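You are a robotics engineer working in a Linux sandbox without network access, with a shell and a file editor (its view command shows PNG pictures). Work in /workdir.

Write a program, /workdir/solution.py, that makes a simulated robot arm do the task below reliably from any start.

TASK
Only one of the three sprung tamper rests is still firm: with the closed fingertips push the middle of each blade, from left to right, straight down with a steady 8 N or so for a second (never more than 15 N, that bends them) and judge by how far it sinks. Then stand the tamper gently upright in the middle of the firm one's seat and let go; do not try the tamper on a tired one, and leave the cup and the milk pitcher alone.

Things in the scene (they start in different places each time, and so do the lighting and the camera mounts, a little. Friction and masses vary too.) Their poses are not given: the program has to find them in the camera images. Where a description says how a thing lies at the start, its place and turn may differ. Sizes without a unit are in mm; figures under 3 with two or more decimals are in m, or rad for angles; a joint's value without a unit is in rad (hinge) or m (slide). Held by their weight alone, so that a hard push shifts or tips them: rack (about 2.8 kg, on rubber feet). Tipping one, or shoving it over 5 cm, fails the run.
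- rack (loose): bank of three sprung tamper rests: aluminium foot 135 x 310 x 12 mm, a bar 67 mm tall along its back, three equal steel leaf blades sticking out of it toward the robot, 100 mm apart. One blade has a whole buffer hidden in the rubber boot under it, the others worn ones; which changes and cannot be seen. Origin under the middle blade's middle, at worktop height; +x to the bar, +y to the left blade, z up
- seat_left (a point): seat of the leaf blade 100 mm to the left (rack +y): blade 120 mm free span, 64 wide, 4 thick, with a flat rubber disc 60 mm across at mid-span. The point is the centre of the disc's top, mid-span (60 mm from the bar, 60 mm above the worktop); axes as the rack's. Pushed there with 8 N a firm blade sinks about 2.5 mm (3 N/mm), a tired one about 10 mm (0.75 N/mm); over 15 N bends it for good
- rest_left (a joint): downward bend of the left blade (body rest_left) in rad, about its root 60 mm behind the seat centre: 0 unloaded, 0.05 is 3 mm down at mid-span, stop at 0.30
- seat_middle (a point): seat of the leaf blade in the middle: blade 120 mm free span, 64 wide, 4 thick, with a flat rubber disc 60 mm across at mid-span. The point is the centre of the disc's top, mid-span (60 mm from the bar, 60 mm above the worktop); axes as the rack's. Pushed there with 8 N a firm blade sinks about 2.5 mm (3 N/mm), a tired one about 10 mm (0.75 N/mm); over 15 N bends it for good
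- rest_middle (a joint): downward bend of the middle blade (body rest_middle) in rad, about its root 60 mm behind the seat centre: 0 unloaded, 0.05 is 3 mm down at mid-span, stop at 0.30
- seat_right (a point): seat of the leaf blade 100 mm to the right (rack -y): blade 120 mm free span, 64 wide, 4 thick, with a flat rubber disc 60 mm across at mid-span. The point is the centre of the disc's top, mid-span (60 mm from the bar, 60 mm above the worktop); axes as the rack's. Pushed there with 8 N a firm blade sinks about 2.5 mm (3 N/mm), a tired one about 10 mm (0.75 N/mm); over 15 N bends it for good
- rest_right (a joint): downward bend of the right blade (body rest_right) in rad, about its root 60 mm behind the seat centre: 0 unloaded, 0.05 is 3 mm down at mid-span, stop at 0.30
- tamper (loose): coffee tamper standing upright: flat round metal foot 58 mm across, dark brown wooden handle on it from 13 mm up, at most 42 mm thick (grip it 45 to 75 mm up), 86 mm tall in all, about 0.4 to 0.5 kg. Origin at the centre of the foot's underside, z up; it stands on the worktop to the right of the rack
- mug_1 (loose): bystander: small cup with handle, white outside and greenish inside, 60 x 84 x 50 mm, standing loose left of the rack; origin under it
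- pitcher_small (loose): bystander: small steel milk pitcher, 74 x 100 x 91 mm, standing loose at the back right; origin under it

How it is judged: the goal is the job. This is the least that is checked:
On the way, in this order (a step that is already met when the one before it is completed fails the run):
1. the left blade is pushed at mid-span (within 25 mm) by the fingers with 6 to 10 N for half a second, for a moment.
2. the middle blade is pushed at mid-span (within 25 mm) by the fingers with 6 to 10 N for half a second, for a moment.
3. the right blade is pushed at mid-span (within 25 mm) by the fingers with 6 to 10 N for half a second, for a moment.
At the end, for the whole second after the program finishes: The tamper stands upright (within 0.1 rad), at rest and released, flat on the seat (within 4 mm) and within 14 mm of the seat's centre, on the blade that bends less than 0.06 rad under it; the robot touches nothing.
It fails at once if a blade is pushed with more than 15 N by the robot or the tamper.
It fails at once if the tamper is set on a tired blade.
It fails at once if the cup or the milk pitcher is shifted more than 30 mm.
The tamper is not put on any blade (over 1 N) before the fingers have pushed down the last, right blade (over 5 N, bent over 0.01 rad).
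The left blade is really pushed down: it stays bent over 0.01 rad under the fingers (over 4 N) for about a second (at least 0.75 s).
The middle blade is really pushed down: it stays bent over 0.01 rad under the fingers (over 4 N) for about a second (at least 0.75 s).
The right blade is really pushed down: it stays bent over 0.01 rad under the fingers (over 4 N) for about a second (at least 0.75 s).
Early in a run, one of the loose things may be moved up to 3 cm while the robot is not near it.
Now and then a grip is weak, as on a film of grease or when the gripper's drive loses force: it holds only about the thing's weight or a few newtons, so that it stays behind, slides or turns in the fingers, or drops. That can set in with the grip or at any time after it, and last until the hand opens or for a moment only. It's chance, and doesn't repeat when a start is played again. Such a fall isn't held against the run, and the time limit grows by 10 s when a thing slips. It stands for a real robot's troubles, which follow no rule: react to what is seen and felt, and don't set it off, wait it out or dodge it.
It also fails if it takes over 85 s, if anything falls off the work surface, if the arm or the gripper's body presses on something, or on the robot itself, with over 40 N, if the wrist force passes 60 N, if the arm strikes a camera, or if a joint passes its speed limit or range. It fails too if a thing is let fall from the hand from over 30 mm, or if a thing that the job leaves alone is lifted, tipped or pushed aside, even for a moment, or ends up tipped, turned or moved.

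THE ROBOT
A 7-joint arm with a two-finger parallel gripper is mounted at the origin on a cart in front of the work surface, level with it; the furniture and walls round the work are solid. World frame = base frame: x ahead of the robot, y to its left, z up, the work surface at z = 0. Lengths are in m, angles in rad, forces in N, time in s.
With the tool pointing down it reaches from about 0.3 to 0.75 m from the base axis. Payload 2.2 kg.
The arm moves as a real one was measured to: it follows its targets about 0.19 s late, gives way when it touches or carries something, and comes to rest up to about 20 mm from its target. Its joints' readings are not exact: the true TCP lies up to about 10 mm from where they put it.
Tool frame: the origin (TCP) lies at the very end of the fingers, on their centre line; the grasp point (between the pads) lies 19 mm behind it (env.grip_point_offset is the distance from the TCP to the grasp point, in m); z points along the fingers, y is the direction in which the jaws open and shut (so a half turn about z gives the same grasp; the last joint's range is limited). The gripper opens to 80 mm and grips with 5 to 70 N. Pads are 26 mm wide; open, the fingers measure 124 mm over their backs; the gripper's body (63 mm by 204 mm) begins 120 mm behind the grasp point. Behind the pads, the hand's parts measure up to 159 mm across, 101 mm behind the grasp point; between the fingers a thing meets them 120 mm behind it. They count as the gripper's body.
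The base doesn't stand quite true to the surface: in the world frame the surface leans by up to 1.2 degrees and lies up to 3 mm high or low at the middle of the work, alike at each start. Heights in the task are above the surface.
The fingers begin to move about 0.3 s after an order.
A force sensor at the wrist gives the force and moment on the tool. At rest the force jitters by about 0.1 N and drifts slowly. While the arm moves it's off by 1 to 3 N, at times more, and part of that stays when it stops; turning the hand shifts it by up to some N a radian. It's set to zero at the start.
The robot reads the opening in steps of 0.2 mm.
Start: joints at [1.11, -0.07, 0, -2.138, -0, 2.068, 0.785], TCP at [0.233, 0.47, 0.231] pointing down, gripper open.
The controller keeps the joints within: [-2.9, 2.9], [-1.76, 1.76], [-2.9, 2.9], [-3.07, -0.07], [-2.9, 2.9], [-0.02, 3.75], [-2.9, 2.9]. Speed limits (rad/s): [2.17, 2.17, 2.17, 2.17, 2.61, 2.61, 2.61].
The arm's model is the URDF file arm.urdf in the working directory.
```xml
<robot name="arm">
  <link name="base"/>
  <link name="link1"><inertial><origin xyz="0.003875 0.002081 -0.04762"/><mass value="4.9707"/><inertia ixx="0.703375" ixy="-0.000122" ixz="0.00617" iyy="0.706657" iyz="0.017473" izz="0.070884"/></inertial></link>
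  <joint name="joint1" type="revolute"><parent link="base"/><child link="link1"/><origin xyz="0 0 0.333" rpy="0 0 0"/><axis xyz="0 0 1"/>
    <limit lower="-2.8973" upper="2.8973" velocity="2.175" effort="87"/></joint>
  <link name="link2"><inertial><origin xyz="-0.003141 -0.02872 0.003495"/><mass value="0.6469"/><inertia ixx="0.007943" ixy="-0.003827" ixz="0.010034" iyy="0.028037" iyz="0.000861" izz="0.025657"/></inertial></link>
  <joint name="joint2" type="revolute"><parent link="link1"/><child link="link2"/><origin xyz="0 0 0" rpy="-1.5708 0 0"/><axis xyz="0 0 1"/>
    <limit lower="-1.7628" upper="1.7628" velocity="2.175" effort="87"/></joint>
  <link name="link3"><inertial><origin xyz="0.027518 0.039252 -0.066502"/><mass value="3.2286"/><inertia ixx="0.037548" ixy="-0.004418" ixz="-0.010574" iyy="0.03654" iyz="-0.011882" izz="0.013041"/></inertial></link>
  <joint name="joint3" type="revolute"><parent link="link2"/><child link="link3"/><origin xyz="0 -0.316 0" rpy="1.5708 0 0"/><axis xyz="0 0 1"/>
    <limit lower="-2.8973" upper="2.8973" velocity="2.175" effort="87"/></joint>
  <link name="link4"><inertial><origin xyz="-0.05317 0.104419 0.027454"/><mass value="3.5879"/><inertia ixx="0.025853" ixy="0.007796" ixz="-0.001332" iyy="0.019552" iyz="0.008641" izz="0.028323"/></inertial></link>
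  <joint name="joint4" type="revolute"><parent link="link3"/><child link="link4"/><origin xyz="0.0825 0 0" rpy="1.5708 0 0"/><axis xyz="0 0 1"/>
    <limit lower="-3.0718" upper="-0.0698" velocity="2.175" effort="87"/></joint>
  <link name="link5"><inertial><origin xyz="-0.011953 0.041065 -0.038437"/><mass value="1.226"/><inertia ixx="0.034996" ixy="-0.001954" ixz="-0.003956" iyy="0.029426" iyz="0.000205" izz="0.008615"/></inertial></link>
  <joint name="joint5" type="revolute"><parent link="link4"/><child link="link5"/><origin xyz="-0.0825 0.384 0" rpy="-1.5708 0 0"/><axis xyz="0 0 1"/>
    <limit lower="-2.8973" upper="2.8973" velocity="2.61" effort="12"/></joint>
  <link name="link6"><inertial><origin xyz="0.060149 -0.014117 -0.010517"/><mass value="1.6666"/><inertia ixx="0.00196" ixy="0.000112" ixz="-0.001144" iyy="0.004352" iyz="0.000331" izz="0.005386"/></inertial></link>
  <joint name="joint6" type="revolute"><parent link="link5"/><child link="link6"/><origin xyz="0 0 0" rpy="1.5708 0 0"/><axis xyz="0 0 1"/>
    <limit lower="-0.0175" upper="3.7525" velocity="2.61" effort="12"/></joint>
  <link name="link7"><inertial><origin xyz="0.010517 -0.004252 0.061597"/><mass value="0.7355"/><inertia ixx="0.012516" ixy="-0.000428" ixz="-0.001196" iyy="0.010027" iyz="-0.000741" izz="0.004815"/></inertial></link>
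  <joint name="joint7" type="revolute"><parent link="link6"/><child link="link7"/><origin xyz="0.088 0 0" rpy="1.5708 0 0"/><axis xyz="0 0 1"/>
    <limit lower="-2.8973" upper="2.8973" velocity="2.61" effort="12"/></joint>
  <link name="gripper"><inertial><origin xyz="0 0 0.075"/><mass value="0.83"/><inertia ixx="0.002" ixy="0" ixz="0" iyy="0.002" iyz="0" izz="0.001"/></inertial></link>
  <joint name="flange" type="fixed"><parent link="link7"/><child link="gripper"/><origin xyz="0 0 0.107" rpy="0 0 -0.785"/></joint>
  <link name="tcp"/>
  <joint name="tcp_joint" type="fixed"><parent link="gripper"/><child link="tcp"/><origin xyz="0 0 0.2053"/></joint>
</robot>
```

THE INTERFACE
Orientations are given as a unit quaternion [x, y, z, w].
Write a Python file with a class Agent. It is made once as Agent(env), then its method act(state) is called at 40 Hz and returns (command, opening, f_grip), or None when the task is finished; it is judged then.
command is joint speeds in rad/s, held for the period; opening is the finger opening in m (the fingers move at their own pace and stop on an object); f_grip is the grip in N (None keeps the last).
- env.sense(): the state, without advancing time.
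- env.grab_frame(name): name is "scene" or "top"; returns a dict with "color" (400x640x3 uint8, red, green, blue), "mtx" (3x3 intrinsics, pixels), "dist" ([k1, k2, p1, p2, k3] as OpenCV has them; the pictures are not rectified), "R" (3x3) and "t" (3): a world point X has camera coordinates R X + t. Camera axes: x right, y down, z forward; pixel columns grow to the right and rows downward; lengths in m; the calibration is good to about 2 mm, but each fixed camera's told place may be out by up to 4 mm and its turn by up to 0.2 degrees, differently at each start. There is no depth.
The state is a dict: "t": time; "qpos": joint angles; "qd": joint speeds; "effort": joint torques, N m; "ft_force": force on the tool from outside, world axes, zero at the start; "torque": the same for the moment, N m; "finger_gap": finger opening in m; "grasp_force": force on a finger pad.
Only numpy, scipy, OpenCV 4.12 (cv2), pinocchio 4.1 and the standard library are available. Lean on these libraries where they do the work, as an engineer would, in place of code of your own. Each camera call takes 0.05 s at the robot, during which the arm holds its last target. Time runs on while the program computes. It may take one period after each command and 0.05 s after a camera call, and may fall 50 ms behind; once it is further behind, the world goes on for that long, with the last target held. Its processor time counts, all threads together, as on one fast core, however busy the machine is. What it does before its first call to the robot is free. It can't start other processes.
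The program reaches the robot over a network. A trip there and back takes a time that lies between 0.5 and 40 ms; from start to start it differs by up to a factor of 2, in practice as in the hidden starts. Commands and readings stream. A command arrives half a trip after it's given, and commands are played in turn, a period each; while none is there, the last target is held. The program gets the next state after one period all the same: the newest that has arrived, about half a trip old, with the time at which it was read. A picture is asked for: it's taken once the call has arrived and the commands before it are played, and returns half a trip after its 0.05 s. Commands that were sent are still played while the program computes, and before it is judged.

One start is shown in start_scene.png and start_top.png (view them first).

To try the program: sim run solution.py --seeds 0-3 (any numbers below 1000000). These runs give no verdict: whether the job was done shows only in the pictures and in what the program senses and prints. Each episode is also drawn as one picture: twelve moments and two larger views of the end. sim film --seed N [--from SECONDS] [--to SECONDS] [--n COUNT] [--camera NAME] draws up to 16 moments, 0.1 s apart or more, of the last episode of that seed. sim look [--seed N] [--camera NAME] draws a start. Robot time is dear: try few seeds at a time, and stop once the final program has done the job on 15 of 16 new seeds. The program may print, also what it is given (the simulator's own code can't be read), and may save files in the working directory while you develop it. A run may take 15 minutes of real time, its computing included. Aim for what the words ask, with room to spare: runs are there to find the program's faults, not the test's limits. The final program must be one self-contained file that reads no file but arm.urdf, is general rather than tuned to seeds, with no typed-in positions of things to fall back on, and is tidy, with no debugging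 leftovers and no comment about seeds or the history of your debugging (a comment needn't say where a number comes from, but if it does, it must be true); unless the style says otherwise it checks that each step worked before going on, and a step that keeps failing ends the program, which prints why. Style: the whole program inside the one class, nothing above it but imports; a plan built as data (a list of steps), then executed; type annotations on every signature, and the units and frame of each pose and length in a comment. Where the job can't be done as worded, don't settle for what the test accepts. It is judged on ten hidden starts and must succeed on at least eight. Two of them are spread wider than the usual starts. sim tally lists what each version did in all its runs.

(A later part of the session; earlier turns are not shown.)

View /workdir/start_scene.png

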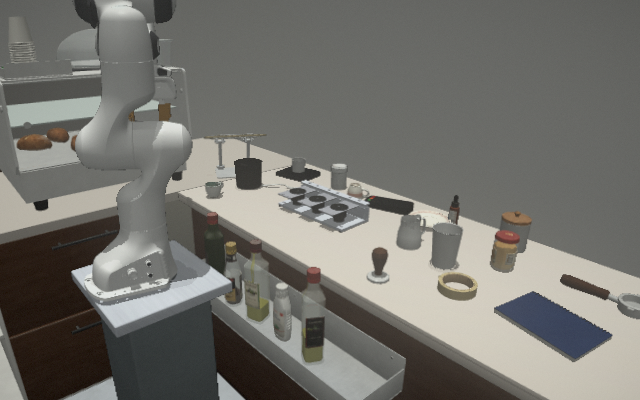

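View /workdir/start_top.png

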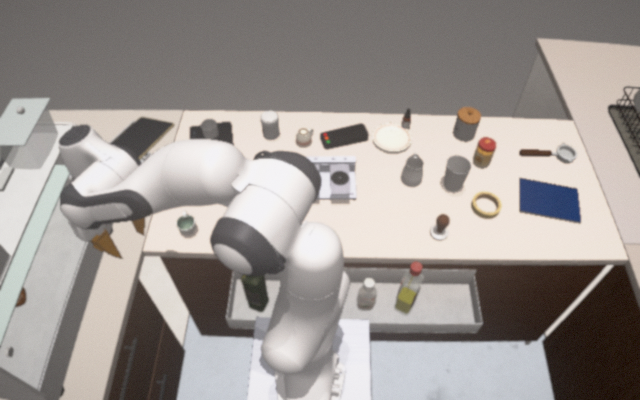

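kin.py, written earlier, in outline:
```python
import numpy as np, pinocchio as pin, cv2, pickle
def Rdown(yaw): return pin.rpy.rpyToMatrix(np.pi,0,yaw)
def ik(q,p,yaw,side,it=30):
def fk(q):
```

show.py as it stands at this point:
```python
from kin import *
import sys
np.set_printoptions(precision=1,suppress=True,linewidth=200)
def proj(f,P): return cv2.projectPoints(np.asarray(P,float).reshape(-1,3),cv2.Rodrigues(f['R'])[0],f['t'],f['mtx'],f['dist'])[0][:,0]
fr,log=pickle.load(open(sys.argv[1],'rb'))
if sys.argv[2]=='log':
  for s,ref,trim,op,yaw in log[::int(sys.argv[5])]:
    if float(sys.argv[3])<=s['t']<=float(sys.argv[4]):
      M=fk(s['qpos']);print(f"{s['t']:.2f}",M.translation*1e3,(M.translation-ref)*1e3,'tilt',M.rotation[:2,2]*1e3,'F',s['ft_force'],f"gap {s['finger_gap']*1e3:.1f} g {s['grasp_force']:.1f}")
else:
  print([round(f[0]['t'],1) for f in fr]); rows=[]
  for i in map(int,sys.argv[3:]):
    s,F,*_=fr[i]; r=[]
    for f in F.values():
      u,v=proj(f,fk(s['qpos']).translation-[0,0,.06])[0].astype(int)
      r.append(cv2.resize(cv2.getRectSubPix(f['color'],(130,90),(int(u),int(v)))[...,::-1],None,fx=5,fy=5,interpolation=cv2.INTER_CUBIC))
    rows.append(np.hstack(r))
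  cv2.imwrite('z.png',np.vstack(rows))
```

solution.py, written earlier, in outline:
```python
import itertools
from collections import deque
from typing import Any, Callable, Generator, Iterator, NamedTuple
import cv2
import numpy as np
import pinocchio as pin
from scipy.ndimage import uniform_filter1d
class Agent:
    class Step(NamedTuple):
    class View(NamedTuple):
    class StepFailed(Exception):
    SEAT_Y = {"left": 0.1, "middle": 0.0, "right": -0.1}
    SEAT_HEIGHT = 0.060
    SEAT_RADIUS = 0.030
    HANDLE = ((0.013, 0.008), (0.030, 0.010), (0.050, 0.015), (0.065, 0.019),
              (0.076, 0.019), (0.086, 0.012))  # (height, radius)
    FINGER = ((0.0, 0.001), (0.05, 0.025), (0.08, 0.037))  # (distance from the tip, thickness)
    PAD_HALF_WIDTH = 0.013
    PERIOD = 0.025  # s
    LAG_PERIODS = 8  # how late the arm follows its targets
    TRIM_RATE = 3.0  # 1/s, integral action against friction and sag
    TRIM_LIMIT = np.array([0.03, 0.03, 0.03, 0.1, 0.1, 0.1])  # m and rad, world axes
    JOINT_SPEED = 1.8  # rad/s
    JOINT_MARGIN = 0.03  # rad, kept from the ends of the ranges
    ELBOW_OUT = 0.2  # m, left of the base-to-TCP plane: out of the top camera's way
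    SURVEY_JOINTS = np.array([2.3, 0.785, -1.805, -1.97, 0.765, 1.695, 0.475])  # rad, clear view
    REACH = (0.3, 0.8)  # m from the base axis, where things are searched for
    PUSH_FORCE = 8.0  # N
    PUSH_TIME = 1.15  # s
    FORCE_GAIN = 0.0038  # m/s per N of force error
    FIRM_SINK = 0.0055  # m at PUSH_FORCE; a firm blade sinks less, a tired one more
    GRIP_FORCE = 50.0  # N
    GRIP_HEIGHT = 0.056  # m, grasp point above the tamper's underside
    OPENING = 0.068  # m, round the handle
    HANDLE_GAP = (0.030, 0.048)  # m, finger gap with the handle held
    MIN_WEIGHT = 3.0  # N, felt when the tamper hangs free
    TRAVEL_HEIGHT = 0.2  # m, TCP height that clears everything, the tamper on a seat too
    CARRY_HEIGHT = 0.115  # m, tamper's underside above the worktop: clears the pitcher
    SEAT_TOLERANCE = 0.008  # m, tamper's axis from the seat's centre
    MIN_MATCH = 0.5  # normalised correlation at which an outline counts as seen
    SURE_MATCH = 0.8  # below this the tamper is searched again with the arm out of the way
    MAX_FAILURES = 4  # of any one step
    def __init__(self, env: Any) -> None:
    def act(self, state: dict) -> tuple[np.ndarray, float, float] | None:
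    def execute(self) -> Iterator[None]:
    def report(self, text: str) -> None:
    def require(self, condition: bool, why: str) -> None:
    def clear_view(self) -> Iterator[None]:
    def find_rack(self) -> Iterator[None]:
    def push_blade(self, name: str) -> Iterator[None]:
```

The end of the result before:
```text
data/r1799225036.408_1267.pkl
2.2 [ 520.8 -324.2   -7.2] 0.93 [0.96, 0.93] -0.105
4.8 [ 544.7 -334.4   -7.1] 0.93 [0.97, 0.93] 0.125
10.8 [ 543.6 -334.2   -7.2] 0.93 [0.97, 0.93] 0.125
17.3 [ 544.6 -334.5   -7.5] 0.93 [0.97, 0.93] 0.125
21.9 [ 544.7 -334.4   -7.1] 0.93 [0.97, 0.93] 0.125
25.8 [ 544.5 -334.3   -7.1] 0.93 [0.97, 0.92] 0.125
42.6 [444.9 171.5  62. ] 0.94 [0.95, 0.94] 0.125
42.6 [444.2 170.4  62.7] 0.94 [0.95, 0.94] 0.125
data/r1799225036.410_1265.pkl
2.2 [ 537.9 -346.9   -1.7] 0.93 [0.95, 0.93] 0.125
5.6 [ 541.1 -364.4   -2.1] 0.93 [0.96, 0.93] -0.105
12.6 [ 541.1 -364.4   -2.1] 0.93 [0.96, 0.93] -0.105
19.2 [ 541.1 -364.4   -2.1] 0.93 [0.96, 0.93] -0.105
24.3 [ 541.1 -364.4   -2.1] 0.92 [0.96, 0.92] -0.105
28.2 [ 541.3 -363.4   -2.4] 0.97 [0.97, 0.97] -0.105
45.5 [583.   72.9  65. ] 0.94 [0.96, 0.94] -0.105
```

```bash
cd /workdir; cat solution.py devtail.py > dev.py; sim run dev.py --seeds 2-7 | grep -v "^       rack"
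```

```text
seed 2: ran (48.74 s, 0.69 s of it while the program computed)
  peaks (forces smoothed over 0.04 s; joint_speed as a share of its limit): {'wrist_N': 8.77, 'joint_speed': 0.83}
  printed:
    [  2.2 s] rack at [0.557 0.007 0.07 ] m, turned -0.26 rad
       offset [-4.9  6.2  4.8]
    [ 11.2 s] left blade sinks 9.8 mm
       offset [-5.3  5.6  6.3]
    [ 18.0 s] middle blade sinks 3.1 mm
       offset [-3.4  5.9  5.4]
    [ 25.7 s] right blade sinks 10.5 mm
    [ 25.7 s] the middle blade is the firm one
       tamper [ 592.4 -299.5    3.2] 0.96
    [ 25.7 s] tamper at [ 0.592 -0.3    0.003] m
       offset [-1.5  7.   1.9]
    [ 35.2 s] holding the tamper, 4.8 N
    [ 47.3 s] tamper 4.3 mm from the seat's centre
    [ 47.3 s] done: the tamper stands on the middle rest
        data/r1799225190.342_1381.pkl lane -0.105 gripyaw -0.2
seed 3: ran (46.77 s, 0.68 s of it while the program computed)
  peaks (forces smoothed over 0.04 s; joint_speed as a share of its limit): {'wrist_N': 9.56, 'joint_speed': 0.83}
  printed:
    [  2.2 s] rack at [0.476 0.054 0.066] m, turned 0.05 rad
       offset [-5.6  3.  -1.5]
    [  9.9 s] left blade sinks 9.9 mm
       offset [-3.8  3.1 -0.5]
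    [ 16.8 s] middle blade sinks 10.2 mm
       offset [-3.9  2.3  0.6]
    [ 24.7 s] right blade sinks 2.8 mm
    [ 24.7 s] the right blade is the firm one
       tamper [ 463.8 -276.9    0. ] 0.93
    [ 24.7 s] tamper at [ 0.464 -0.277  0.   ] m
       offset [0.4 4.1 0.4]
    [ 34.5 s] holding the tamper, 5.0 N
    [ 45.4 s] tamper 3.1 mm from the seat's centre
    [ 45.4 s] done: the tamper stands on the right rest
        data/r1799225190.433_1380.pkl lane 0.125 gripyaw 0.0
seed 4: ran (53.55 s, 0.78 s of it while the program computed)
  peaks (forces smoothed over 0.04 s; joint_speed as a share of its limit): {'wrist_N': 9.36, 'joint_speed': 0.83}
  printed:
    [  2.2 s] rack at [0.595 0.049 0.065] m, turned -0.27 rad
       offset [-9.6  3.1 -1.2]
    [ 11.6 s] left blade sinks 3.1 mm
       offset [-8.8  4.  -0.5]
    [ 18.8 s] middle blade sinks 10.7 mm
       offset [-7.5  3.9 -0.5]
    [ 26.7 s] right blade sinks 12.3 mm
    [ 26.8 s] the left blade is the firm one
       tamper [ 554.  -424.4   -1.2] 0.92
    [ 26.8 s] tamper at [ 0.554 -0.424 -0.001] m
       offset [-3.   5.3 -2.9]
    [ 37.8 s] holding the tamper, 4.4 N
    [ 52.1 s] tamper 2.4 mm from the seat's centre
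    [ 52.1 s] done: the tamper stands on the left rest
        data/r1799225190.404_1383.pkl lane -0.105 gripyaw -0.6
seed 5: ran (48.92 s, 0.75 s of it while the program computed)
  peaks (forces smoothed over 0.04 s; joint_speed as a share of its limit): {'wrist_N': 8.9, 'joint_speed': 0.83}
  printed:
    [  2.2 s] rack at [0.531 0.002 0.063] m, turned -0.15 rad
       offset [-4.4  3.2 -0.5]
    [ 11.1 s] left blade sinks 9.1 mm
       offset [-3.4  4.2 -0.7]
    [ 17.9 s] middle blade sinks 2.9 mm
       offset [-2.4  4.1 -1. ]
    [ 25.5 s] right blade sinks 10.2 mm
    [ 25.5 s] the middle blade is the firm one
       tamper [ 438.2 -385.3   -4.4] 0.94
    [ 25.5 s] tamper at [ 0.438 -0.385 -0.004] m
       offset [ 2.6  3.5 -0.2]
    [ 35.1 s] holding the tamper, 4.2 N
    [ 47.5 s] tamper 2.0 mm from the seat's centre
    [ 47.5 s] done: the tamper stands on the middle rest
        data/r1799225190.926_1385.pkl lane -0.105 gripyaw 0.0
seed 6: ran (46.97 s, 0.74 s of it while the program computed)
  peaks (forces smoothed over 0.04 s; joint_speed as a share of its limit): {'wrist_N': 8.91, 'joint_speed': 0.83}
  printed:
    [  2.2 s] rack at [0.523 0.084 0.069] m, turned -0.08 rad
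       offset [-4.4  4.5  3.2]
    [ 10.7 s] left blade sinks 10.4 mm
       offset [-2.3  4.8  3.4]
    [ 17.5 s] middle blade sinks 3.0 mm
       offset [-1.7  4.9  4.3]
    [ 24.9 s] right blade sinks 10.6 mm
    [ 25.0 s] the middle blade is the firm one
       tamper [ 463.7 -308.2    2. ] 0.89
    [ 25.0 s] tamper at [ 0.464 -0.308  0.002] m
       offset [3.4 5.3 1.9]
    [ 33.5 s] holding the tamper, 4.5 N
    [ 45.5 s] tamper 3.9 mm from the seat's centre
    [ 45.5 s] done: the tamper stands on the middle rest
        data/r1799225269.731_1414.pkl lane -0.105 gripyaw 0.0
seed 7: ran (49.86 s, 0.97 s of it while the program computed)
  peaks (forces smoothed over 0.04 s; joint_speed as a share of its limit): {'wrist_N': 9.56, 'joint_speed': 0.83}
  printed:
    [  2.2 s] rack at [0.466 0.137 0.065] m, turned -0.17 rad
       offset [ 1.3  8.9 -3.4]
    [  9.9 s] left blade sinks 10.3 mm
       offset [-0.5  6.8 -0.9]
    [ 17.4 s] middle blade sinks 10.4 mm
       offset [ 2.3  7.9 -2. ]
    [ 24.6 s] right blade sinks 3.2 mm
    [ 24.6 s] the right blade is the firm one
       tamper [ 527.  -384.4   -5.5] 0.95
    [ 24.6 s] tamper at [ 0.527 -0.384 -0.006] m
       offset [ 5.6  6.2 -5.1]
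    [ 37.0 s] holding the tamper, 4.4 N
    [ 48.4 s] tamper 2.2 mm from the seat's centre
    [ 48.4 s] done: the tamper stands on the right rest
        data/r1799225276.511_1422.pkl lane 0.125 gripyaw 0.0
seed 2 drawn, picture: /workdir/pics/film_11_2.png
seed 3 drawn, picture: /workdir/pics/film_11_3.png
seed 4 drawn, picture: /workdir/pics/film_11_4.png
seed 5 drawn, picture: /workdir/pics/film_11_5.png
seed 6 drawn, picture: /workdir/pics/film_11_6.png
seed 7 drawn, picture: /workdir/pics/film_11_7.png
6 run
```

```bash
cd /workdir; cat > forces.py <<'E'
from kin import *
import sys
np.set_printoptions(precision=1,suppress=True,linewidth=200)
for fn in sys.argv[1:]:
    fr,log=pickle.load(open(fn,'rb')); t=np.array([l[0]['t'] for l in log]);F=np.array([l[0]['ft_force'] for l in log]);g=np.array([l[0]['grasp_force'] for l in log]);gap=np.array([l[0]['finger_gap'] for l in log])
    on=(g>.3)&(gap<.003); e=np.flatnonzero(np.diff(on.astype(int))); out=[]
    for a,b in zip(e[::2],e[1::2]):
        if b-a<20: continue
        f=F[a:b]-F[a-10:a-2].mean(0); n=np.linalg.norm(f,axis=1); ok=(f[:,2]>7)&(n<9.5)
        out.append(f"max {n.max():.1f} 2g {2*g[a:b].max():.1f} hold {ok.sum()/40:.2f}s lat {np.linalg.norm(f[ok,:2],axis=1).mean():.1f}")
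    print(fn[-13:],' | '.join(out))
E
python3 forces.py data/r17992251* data/r17992252*;  f=data/r1799225276.511_1422.pkl; python3 show.py $f log 25 36 10; python3 show.py $f log 42 49 6; python3 show.py $f img 6; cp z.png z1.png; python3 show.py data/r1799225190.404_1383.pkl img 6 7; python3 -c "
import cv2,numpy as np
cv2.imwrite('z.png',np.vstack([cv2.imread('z1.png'),cv2.imread('z.png')]))"
```

View /workdir/z.png

```text
.342_1381.pkl max 9.0 2g 8.8 hold 1.55s lat 1.8 | max 9.1 2g 8.6 hold 1.45s lat 1.6 | max 8.0 2g 7.9 hold 1.38s lat 1.3
.404_1383.pkl max 9.7 2g 9.4 hold 2.12s lat 1.0 | max 9.0 2g 8.6 hold 1.70s lat 1.6 | max 8.1 2g 7.9 hold 1.52s lat 1.3
.433_1380.pkl max 8.2 2g 8.3 hold 1.50s lat 1.5 | max 7.7 2g 7.8 hold 1.35s lat 1.0 | max 9.8 2g 9.5 hold 2.40s lat 1.2
.926_1385.pkl max 8.9 2g 8.7 hold 1.68s lat 1.9 | max 9.1 2g 8.9 hold 1.50s lat 1.4 | max 8.8 2g 8.5 hold 1.62s lat 1.3
.731_1414.pkl max 8.9 2g 8.7 hold 1.57s lat 1.9 | max 9.0 2g 8.9 hold 1.50s lat 1.7 | max 8.4 2g 8.1 hold 1.55s lat 1.3
.511_1422.pkl max 8.3 2g 8.3 hold 1.50s lat 1.3 | max 8.4 2g 7.8 hold 1.60s lat 1.2 | max 9.6 2g 9.5 hold 2.35s lat 1.1
25.18 [444.3  31.1  94.2] [ -2.2   0.3 -23.7] tilt [-2.2  3.3] F [-0.6 -3.  -1.1] gap 0.5 g 0.0
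25.43 [446.7  30.8 111.1] [  0.3   0.  -21.3] tilt [-2.6  6. ] F [ 0.2 -3.4  0. ] gap 0.5 g 0.0
25.68 [448.5  31.8 124.2] [ 0.2 11.2 -8.3] tilt [2.2 6.8] F [-0.  -2.5  0.4] gap 0.5 g 0.0
25.93 [448.4  20.6 130.8] [-6.2 33.7 -1.7] tilt [ 2.9 -1.1] F [-0.4 -1.7 -0.5] gap 0.5 g 0.0
26.18 [453.7 -19.1 135.8] [-10.8  47.5   3.3] tilt [ 6.  -5.5] F [-0.  -3.7 -0.7] gap 0.5 g 0.0
26.43 [464.2 -86.4 136.6] [-12.7  47.2   4.2] tilt [ 0.3 -9. ] F [-1.4 -2.   1. ] gap 0.5 g 0.0
26.68 [ 476.6 -158.5  134.9] [-13.7  47.7   2.4] tilt [-11.4  -9.7] F [-0.1 -4.   1.6] gap 0.5 g 0.0
26.93 [ 492.9 -227.1  135.3] [-10.2  48.7   2.8] tilt [-2.3  1.5] F [ 0.9 -3.7 -0.5] gap 0.5 g 0.0
27.18 [ 507.4 -293.1  136.4] [-6.5 41.1  3.9] tilt [7.9 7.3] F [-1.3 -5.  -0.3] gap 0.5 g 0.0
27.43 [ 517.5 -351.7  132.1] [-3.8 22.7 -0.4] tilt [-1.4 -7. ] F [-0.9 -3.2 -0.4] gap 0.5 g 0.0
27.68 [ 527.6 -387.1  123.5] [ 3.   4.7 -9. ] tilt [ 0.2 -4.4] F [ 0.4 -3.9 -1.3] gap 0.5 g 0.0
27.93 [ 529.9 -399.3  129.9] [ 5.2 -7.  -2.6] tilt [4.4 2.9] F [-0.2 -3.9 -0.2] gap 0.5 g 0.0
28.18 [ 531.8 -395.2  131.9] [ 7.1 -2.9 -0.6] tilt [2.9 7.2] F [-0.3 -2.9 -0. ] gap 0.5 g 0.0
28.43 [ 529.6 -392.4  134.6] [ 4.9 -0.1  2.1] tilt [0.  3.2] F [-0.6 -2.5  0.1] gap 0.5 g 0.0
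28.68 [ 523.7 -390.3  133.2] [-0.9  2.1  0.7] tilt [-6.   4.7] F [-0.7 -2.5 -0.8] gap 0.5 g 0.0
29.03 [ 521.1 -390.1  131.8] [-2.9  2.1  3.5] tilt [-8.5  6.8] F [-0.1 -3.   0.2] gap 0.5 g 0.0
29.28 [ 520.  -391.1  129.7] [-2.2  0.7 13. ] tilt [-8.5  4.5] F [-0.3 -2.8  0.6] gap 11.2 g 0.0
29.53 [ 519.4 -391.1  115.5] [-1.   0.2 10.4] tilt [-9.  -4.7] F [ 0.4 -3.2 -0.2] gap 36.2 g 0.0
29.78 [ 517.4 -388.8  101.7] [-2.3  2.3  0.8] tilt [-12.8  -6. ] F [-0.1 -2.7 -0.3] gap 61.1 g 0.0
30.03 [ 515.6 -390.8   98.9] [-4.1  0.3 -2. ] tilt [-13.2  -5.8] F [ 0.1 -2.5  0.1] gap 68.0 g 0.0
30.28 [ 514.6 -392.8   98.9] [-5.1 -1.7 -2. ] tilt [-11.8  -6. ] F [-0.3 -2.6  0.4] gap 68.0 g 0.0
30.53 [ 517.2 -392.    99.4] [-2.5 -1.  -1.5] tilt [-4.7 -4.2] F [-0.3 -3.1 -0.1] gap 68.0 g 0.0
30.78 [ 520.1 -391.5  100.3] [ 0.4 -0.5  3.8] tilt [ 1.1 -3.8] F [-0.6 -3.1  0.1] gap 68.0 g 0.0
31.03 [ 521.1 -389.7   96.4] [ 1.4  1.4 12. ] tilt [4.  4.2] F [-0.1 -2.9 -0. ] gap 68.0 g 0.0
31.28 [ 522.9 -389.5   84.6] [ 3.2  1.6 16.5] tilt [7.4 9. ] F [-0.5 -2.5  0.7] gap 68.0 g 0.0
31.53 [ 522.8 -389.8   66.6] [ 3.1  1.3 14.6] tilt [8.  8.5] F [ 0.6 -2.6 -0.5] gap 68.0 g 0.0
31.78 [ 520.2 -390.4   47.6] [0.5 0.7 7. ] tilt [1.9 3.2] F [-0.5 -2.7 -0. ] gap 68.0 g 0.0
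32.03 [ 519.1 -391.1   36.1] [-0.6  0.  -0.9] tilt [-2.8 -1.2] F [-0.3 -2.8 -0.2] gap 68.0 g 0.0
32.28 [ 519.1 -391.6   34.6] [-0.6 -0.5 -2.4] tilt [-2.4 -2.1] F [-0.3 -2.7  0.1] gap 68.0 g 0.0
32.53 [ 519.4 -391.4   34.6] [-0.3 -0.4 -2.4] tilt [-1.  -1.6] F [-0.5 -2.7  0. ] gap 68.0 g 0.0
32.78 [ 519.6 -391.4   34.6] [-0.1 -0.3 -2.4] tilt [-0.2 -1.3] F [-0.4 -2.9  0.2] gap 68.0 g 0.0
33.03 [ 519.7 -391.5   34.7] [-0.1 -0.4 -2.3] tilt [ 0.  -1.4] F [-0.4 -2.5  0.2] gap 68.0 g 0.0
33.28 [ 519.4 -392.6   35.6] [-0.3 -1.5 -1.4] tilt [ 0.7 -3. ] F [-0.2 -2.9  0. ] gap 68.0 g 0.0
33.53 [ 519.6 -393.4   36.5] [-0.1 -2.3 -0.5] tilt [ 2.6 -4. ] F [-0.1 -2.7  0. ] gap 68.0 g 0.0
33.78 [ 520.6 -393.6   37.1] [ 0.9 -2.5  0.1] tilt [ 5.4 -4.1] F [-0.5 -3.   0.2] gap 68.0 g 0.0
34.03 [ 521.6 -393.2   37.8] [ 1.9 -2.1  0.9] tilt [ 7.7 -4.8] F [-0.4 -3.2 -0.3] gap 68.0 g 0.0
34.28 [ 522.3 -391.1   38.8] [ 2.5 -0.   1.8] tilt [ 7.9 -0.9] F [-0.4 -3.  -0. ] gap 68.0 g 0.0
34.53 [ 521.5 -389.8   39.2] [1.8 1.3 2.2] tilt [6.3 4.1] F [-0.4 -3.1 -0.3] gap 68.0 g 0.0
34.78 [ 520.7 -390.    38.1] [1.  1.1 1.1] tilt [3.4 3.6] F [-0.5 -2.7  0.1] gap 68.0 g 0.0
35.03 [ 519.9 -390.1   37. ] [0.2 1.  0.1] tilt [0.9 3. ] F [-0.  -3.  -0.1] gap 68.0 g 0.0
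35.28 [ 519.9 -390.2   37. ] [0.2 0.9 0. ] tilt [0.8 2.9] F [-0.3 -2.9  0.1] gap 49.9 g 0.0
35.53 [ 519.6 -390.3   37.1] [-0.1  0.8  0.1] tilt [0.4 2.9] F [ 0.3 -3.7  0. ] gap 36.3 g 50.0
35.78 [ 519.7 -390.3   37.1] [-0.   0.8 -2.6] tilt [0.4 2.9] F [ 0.2 -3.6 -0.3] gap 36.3 g 50.0
42.03 [442.3  31.5 123. ] [-4.3  0.9 -1.7] tilt [-0.8  8.1] F [-0.7 -3.  -4.6] gap 36.3 g 50.0
42.18 [442.5  30.6 123.2] [-4.1  0.  -1.5] tilt [0.3 4.1] F [-0.1 -3.2 -4.1] gap 36.3 g 50.0
42.33 [442.9  29.8 123.3] [-3.7 -0.8 -1.3] tilt [1.3 1.5] F [-0.5 -3.1 -4.6] gap 36.3 g 50.0
42.48 [443.   29.5 123.5] [-3.6 -1.1 -1.2] tilt [1.3 0.3] F [-0.4 -3.1 -4.7] gap 36.3 g 50.0
42.63 [443.9  29.8 124.2] [-2.7 -0.8 -0.5] tilt [ 2.4 -0.5] F [ 0.1 -2.8 -4.5] gap 36.3 g 50.0
42.88 [446.2  31.2 125.8] [-0.4  0.6  3. ] tilt [ 5.7 -0.5] F [-0.5 -3.2 -4.1] gap 36.3 g 50.0
43.03 [446.4  31.2 125.8] [-0.2  0.6  5.7] tilt [5.6 0. ] F [-0.4 -2.8 -4.3] gap 36.3 g 50.0
43.18 [445.8  30.5 123.9] [-0.9 -0.1  6.5] tilt [1.3 0.3] F [ 0.7 -3.  -4.5] gap 36.3 g 50.0
43.33 [445.2  29.9 121.2] [-1.4 -0.7  6.4] tilt [-3.9 -0.6] F [-0.5 -3.2 -4.4] gap 36.3 g 50.0
43.48 [445.3  29.2 118.7] [-1.3 -1.4  6.4] tilt [-6.1 -3.5] F [ 0.  -3.3 -4.2] gap 36.3 g 50.0
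43.63 [445.7  28.9 116.4] [-0.9 -1.7  6.8] tilt [-6.7 -6.6] F [-0.2 -3.2 -5.1] gap 36.3 g 50.0
43.78 [446.1  28.9 114.4] [-0.5 -1.7  7.4] tilt [-6.9 -9. ] F [ 0.2 -2.4 -4. ] gap 36.3 g 50.0
43.93 [446.5  29.  112.5] [-0.2 -1.6  8. ] tilt [ -7.3 -10.4] F [-0.3 -3.2 -4.5] gap 36.3 g 50.0
44.08 [447.3  29.8 110.8] [ 0.6 -0.8  8.8] tilt [-5.7 -7.7] F [-0.4 -3.1 -4.4] gap 36.3 g 50.0
44.23 [448.3  31.1 109.1] [1.7 0.5 9.7] tilt [-2.7 -3.3] F [-0.2 -3.4 -4.9] gap 36.3 g 50.0
44.38 [448.8  31.9 107.1] [ 2.1  1.3 10.1] tilt [-0.5 -0.6] F [-0.4 -3.1 -4.2] gap 36.3 g 50.0
44.53 [448.   31.7 104.6] [1.4 1.1 9.9] tilt [ 0.  -0.1] F [-0.5 -2.6 -3.8] gap 36.3 g 50.0
44.68 [447.1  31.2 102.4] [0.5 0.6 9.9] tilt [0.1 0. ] F [-0.7 -2.7 -3. ] gap 36.3 g 50.0
44.83 [447.8  30.8 102. ] [ 1.8 -0.  10.7] tilt [3.  0.3] F [-0.8 -2.7 -1.5] gap 36.3 g 50.0
44.98 [448.4  30.5 101.7] [ 3.  -0.4 11.1] tilt [4.8 0.5] F [-1.1 -2.7 -0.8] gap 36.3 g 50.0
45.13 [448.6  30.5 101.6] [ 3.8 -0.6 11.3] tilt [5.7 0.4] F [-1.1 -2.8 -0.1] gap 36.3 g 50.0
45.28 [448.5  30.4 101.5] [ 4.  -0.7 11.2] tilt [5.9 0.7] F [-1.3 -2.8  0.1] gap 36.3 g 50.0
45.43 [448.5  30.4 101.5] [ 4.  -0.7 11.2] tilt [6.1 0.8] F [-1.2 -2.8  0.2] gap 36.3 g 50.0
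45.58 [448.5  30.4 101.4] [ 3.9 -0.8 11. ] tilt [6.1 0.8] F [-1.  -3.2 -0.6] gap 40.6 g 0.3
45.73 [449.2  29.9 101.6] [ 4.7 -1.2 11.2] tilt [ 8.5 -0.7] F [-0.3 -2.8 -0.2] gap 54.6 g 0.0
45.88 [449.4  29.8 101.6] [ 0. -0. 11.] tilt [ 9.2 -1. ] F [-0.2 -2.8  0. ] gap 69.4 g 0.0
46.03 [449.4  29.8 101.6] [ 0.1 -0.   8.6] tilt [ 9.3 -1. ] F [-0.3 -3.   0. ] gap 73.8 g 0.0
46.18 [449.4  29.8 101.6] [ 0.  -0.   3.9] tilt [ 9.2 -1.1] F [-0.3 -2.6  0.1] gap 74.0 g 0.0
46.33 [449.8  29.8 102. ] [ 0.4  0.  -2.7] tilt [10.  -0.9] F [-0.5 -2.7 -0.5] gap 74.0 g 0.0
46.48 [453.3  29.  105.6] [ 3.9 -0.8 -7.7] tilt [18.   0.4] F [-0.  -2.9 -0.2] gap 74.0 g 0.0
46.63 [455.3  28.7 112.9] [  5.9  -1.1 -10.7] tilt [19.3  6.7] F [ 0.3 -2.7 -1. ] gap 74.0 g 0.0
46.78 [454.4  29.1 122.6] [  5.   -0.7 -12.2] tilt [13.  11.4] F [-0.1 -2.8 -0.2] gap 74.0 g 0.0
46.93 [452.5  30.2 133.4] [  3.1   0.4 -13.4] tilt [ 6.2 13.7] F [-1.2 -3.4 -0.3] gap 74.0 g 0.0
47.08 [450.7  31.2 144.8] [  1.3   1.4 -14.2] tilt [ 1.1 13.2] F [-0.1 -2.8 -0.1] gap 74.0 g 0.0
47.23 [449.7  31.9 156.5] [  0.3   2.1 -14.5] tilt [-1.6 11.2] F [-0.7 -3.1  0.2] gap 74.0 g 0.0
47.38 [449.4  31.6 168.2] [ -0.    1.8 -13.9] tilt [-2.4  7.9] F [-0.  -3.5  0.7] gap 74.0 g 0.0
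47.53 [449.4  30.7 179.6] [  0.    0.9 -12.6] tilt [-1.8  3.9] F [ 0.2 -3.2 -0.7] gap 74.0 g 0.0
47.68 [449.6  29.9 189.9] [  0.2   0.1 -10.6] tilt [-0.7  0.9] F [ 0.5 -2.7  0.4] gap 74.0 g 0.0
47.83 [449.7  29.5 198.9] [ 0.3 -0.3 -8.2] tilt [ 0.1 -0.9] F [-0.1 -3.  -0.2] gap 74.0 g 0.0
47.98 [449.8  29.4 206.1] [ 0.4 -0.4 -5.3] tilt [ 0.6 -1.4] F [-0.6 -3.1 -0.5] gap 74.0 g 0.0
48.13 [449.8  29.5 211.3] [ 0.4 -0.3 -2.1] tilt [ 0.8 -1.4] F [-0.1 -3.1  0.2] gap 74.0 g 0.0
48.28 [449.7  29.6 214.2] [ 0.3 -0.2  0.7] tilt [ 0.8 -1.1] F [-0.2 -3.1  0. ] gap 74.0 g 0.0
[2.2, 4.6, 12.0, 18.9, 24.6, 28.7, 42.7, 48.4]
[2.2, 5.8, 13.2, 20.8, 26.8, 30.2, 46.5, 52.1]
```

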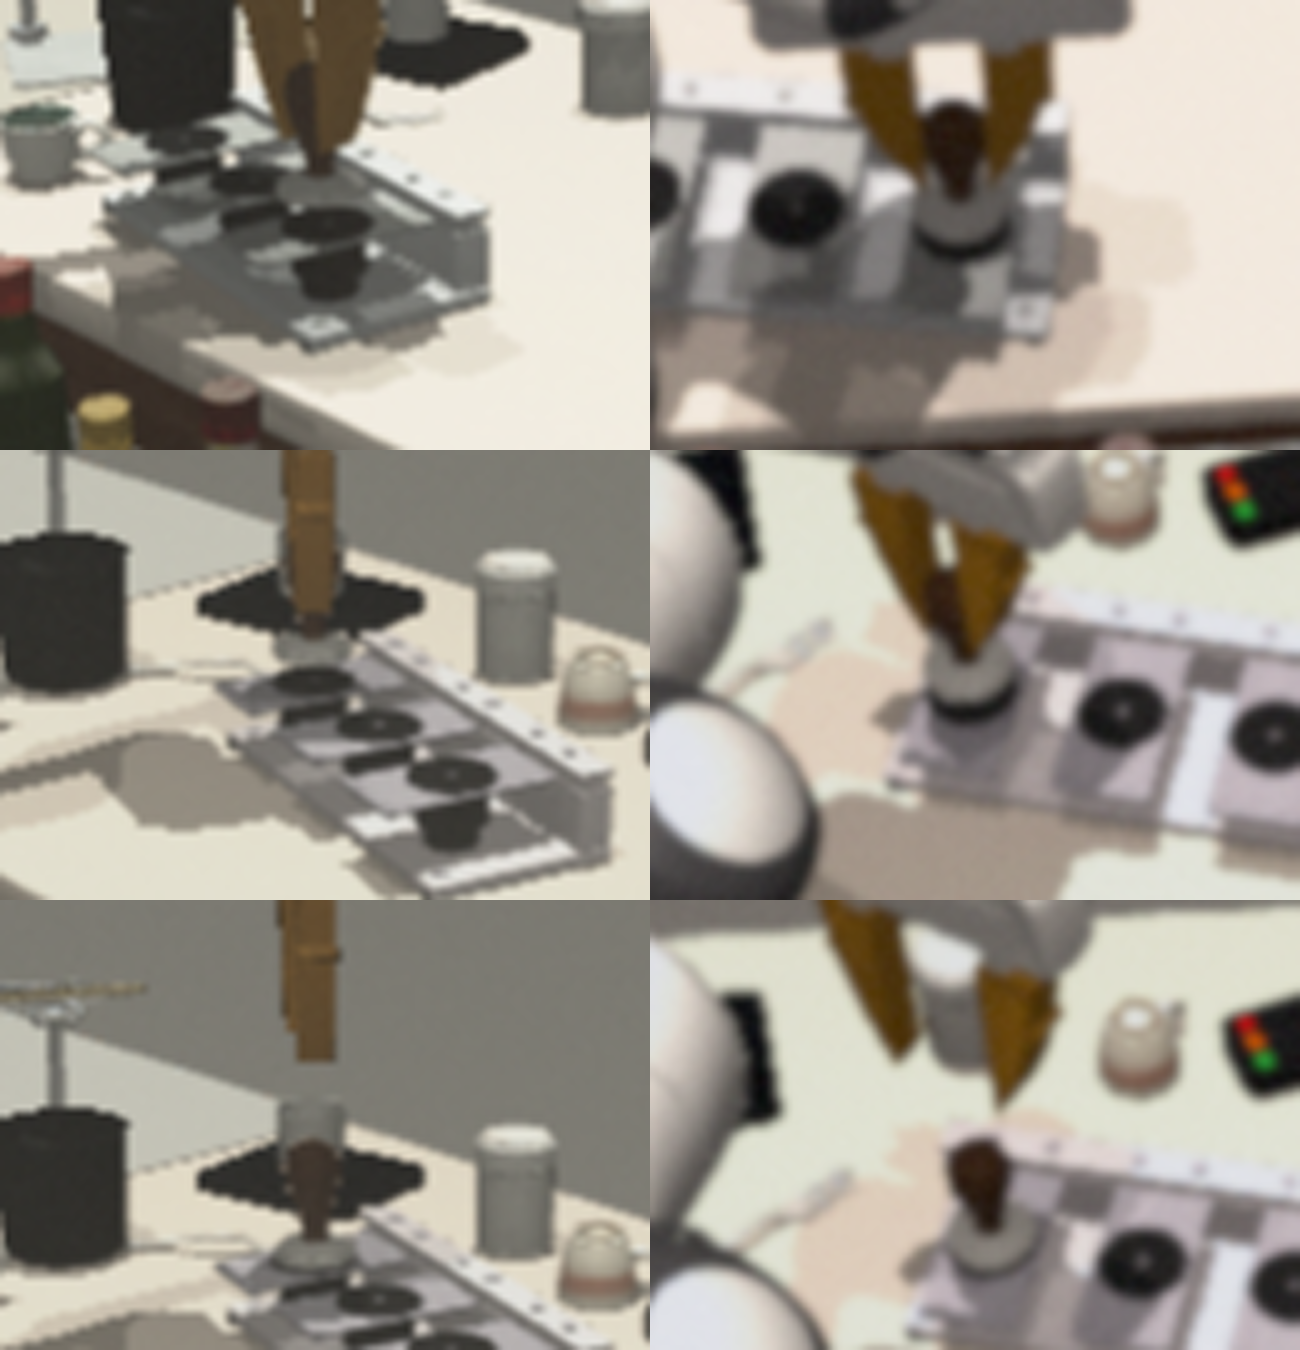

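```bash
cd /workdir; cat > off3.py <<'E'
import pickle,numpy as np,time,sys,glob,cv2
from solution import Agent
np.set_printoptions(precision=1,suppress=True)
class Env:
    grip_point_offset=.0189
    def grab_frame(s,n): return s.F[n]
class B(Agent):
    @staticmethod
    def darkness(rgb): return np.clip(np.log(0.7/(rgb.mean(-1)+.1)),0,1.2)
class C(Agent):
    @staticmethod
    def darkness(rgb): return -np.log(np.clip(rgb.mean(-1),0.0,.5)+.1)
for fn in sys.argv[1:]:
  fr,_=pickle.load(open(fn,'rb'));print(fn)
  for K in (Agent,B,C):
    e=Env(); a=K(e); e.F=fr[0][1]; a.state=fr[0][0]; r0,y0,m=a.fit_rack(a.look(),fr[1][3],fr[1][4],[]); o=[f'{r0*1e3} {y0:.2f} {m:.2f}']
    for st,F,off,rack,yaw,tam in fr[1:4]:
        e.F=F; a.state=st; v=a.look(); h=a.sight_fingers(v); r,y,m=a.fit_rack(v,r0+[.015,-.02,0],y0,h); o.append(f'{(r-r0)*1e3} {y-y0:.3f} {m:.2f}')
    print('  ',' | '.join(o))
E
python3 off3.py data/r*.pkl
```

```text
data/r1799225036.408_1267.pkl
   [468.3  74.8  60.9] 0.26 0.90 | [-0.3 -0.2 -0.3] 0.015 0.85 | [-0.8 -0.2 -0.9] 0.015 0.80 | [-1.  -0.2 -1.8] 0.000 0.76
   [468.1  74.7  61.3] 0.26 0.89 | [-0.5 -0.2  0.1] 0.015 0.87 | [-0.7 -0.2 -0.4] 0.015 0.87 | [-0.9 -0.2 -1.3] 0.000 0.89
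   [468.1  74.7  61.3] 0.26 0.85 | [-0.5 -0.2  0.1] 0.015 0.83 | [-0.7 -0.2 -0.4] 0.015 0.85 | [-0.8 -0.2 -0.9] 0.000 0.88
data/r1799225036.410_1265.pkl
   [581.6  72.2  67.5] -0.30 0.75 | [-0.2  0.9 -0.5] 0.015 0.73 | [ 0.6 -0.1 -1. ] 0.000 0.70 | [-1.8 -1.2  0.6] -0.015 0.69
   [581.6  72.2  67.5] -0.30 0.72 | [-0.2  0.9 -0.5] 0.015 0.74 | [ 1.7  1.  -1.2] 0.000 0.71 | [-1.  -0.1 -0.6] 0.000 0.69
   [581.5  72.1  68.4] -0.30 0.71 | [ 0.1  1.  -0.8] 0.015 0.76 | [ 1.3  0.9 -1.4] 0.015 0.73 | [-0.9 -0.1 -1.4] 0.000 0.70
data/r1799225190.342_1381.pkl
   [558.6   7.6  68.5] -0.26 0.76 | [ 0.  -0.9  0. ] 0.000 0.64 | [-1.2 -0.8  1.3] 0.000 0.67 | [-1.  -0.8  0.9] 0.000 0.73
   [558.3   7.5  69.8] -0.26 0.75 | [ 0.2 -0.8 -0.8] 0.000 0.78 | [ 0.4 -0.8 -1.2] 0.000 0.75 | [-1.1 -0.8  0.4] 0.015 0.73
   [558.3   7.5  69.8] -0.26 0.74 | [-1.  -0.7 -0.4] 0.000 0.81 | [ 0.4 -0.8 -1.2] 0.000 0.75 | [-0.8 -1.9 -0.1] 0.015 0.71
data/r1799225190.404_1383.pkl
   [594.4  49.2  65.7] -0.26 0.76 | [-0.6  0.3 -0.1] 0.015 0.73 | [-0.4  0.4 -0.5] 0.000 0.72 | [-0.5  0.4 -1. ] -0.015 0.71
   [595.6  49.2  65.2] -0.27 0.75 | [-0.6  0.4 -0.1] 0.015 0.75 | [-0.6  0.4 -0.1] 0.000 0.75 | [-0.8  0.4 -0.6] 0.000 0.75
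   [596.5  50.2  65.4] -0.26 0.75 | [-1.7 -0.7  0.1] 0.015 0.76 | [-0.8  0.4 -0.6] 0.000 0.78 | [-1.8 -0.7  0.1] -0.015 0.76
data/r1799225190.433_1380.pkl
   [475.7  54.8  65.6] 0.05 0.80 | [-0.5  0.8 -0.5] 0.000 0.69 | [ 1.   0.8 -0.8] 0.000 0.63 | [-0.2 -1.5 -0.6] -0.015 0.55
   [473.5  53.6  68. ] 0.03 0.83 | [ 1.7  1.8 -2. ] 0.015 0.82 | [ 3.2  1.9 -3.2] 0.015 0.85 | [ 1.9  0.7 -3. ] 0.015 0.82
   [474.3  54.6  67.3] 0.03 0.83 | [ 1.   0.7 -0.8] 0.015 0.80 | [ 2.3  0.8 -1.6] 0.015 0.86 | [ 1.4 -0.2 -2.2] 0.015 0.83
data/r1799225190.926_1385.pkl
   [530.    1.4  63.2] -0.13 0.74 | [ 0.9 -0.5  0.6] -0.015 0.72 | [ 0.8 -0.6  0.1] 0.000 0.68 | [-0.  -1.6  1.3] 0.015 0.67
   [529.9   1.3  64. ] -0.15 0.78 | [ 1.5  0.4 -0.2] -0.015 0.80 | [ 0.6 -0.6  0.5] 0.015 0.81 | [ 0.6 -0.6 -0.3] 0.030 0.84
   [530.8   1.2  64. ] -0.13 0.75 | [ 1.4  0.5 -0.2] -0.030 0.78 | [-0.7 -0.5  0.5] 0.000 0.80 | [-0.7 -0.5  0.5] 0.015 0.84
data/r1799225269.731_1414.pkl
   [522.9  84.4  69. ] -0.08 0.83 | [-0.2  1.4 -1.1] 0.000 0.83 | [-1.1  0.2 -0.3] 0.000 0.82 | [ 0.3  0.3 -1.2] -0.015 0.82
   [522.9  84.4  69. ] -0.08 0.82 | [ 0.9  1.4 -1.6] 0.015 0.81 | [-1.1  0.2 -0.3] 0.000 0.82 | [ 0.3  0.3 -1.2] -0.015 0.82
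   [524.2  84.5  68.9] -0.09 0.80 | [-0.7  1.2 -0.3] 0.015 0.81 | [-0.6  1.3 -1.2] 0.015 0.82 | [-1.1  0.2 -0.3] 0.015 0.82
data/r1799225276.511_1422.pkl
   [466.1 137.6  65.4] -0.17 0.63 | [ 0.8  0.5 -0.5] -0.015 0.57 | [ 1.2  1.7 -2.7] 0.015 0.55 | [ 0.1 -0.3 -2.2] 0.000 0.51
   [466.1 137.6  65.4] -0.17 0.57 | [ 1.2  1.5 -1.3] 0.000 0.57 | [-0.8  0.5 -0.7] 0.015 0.61 | [-0.1 -0.4 -1.8] -0.015 0.59
   [466.1 137.6  65.4] -0.17 0.56 | [ 1.2  1.5 -1.3] 0.000 0.57 | [ 0.3  0.5 -1.2] 0.015 0.61 | [-0.1 -0.4 -1.8] 0.000 0.61
```

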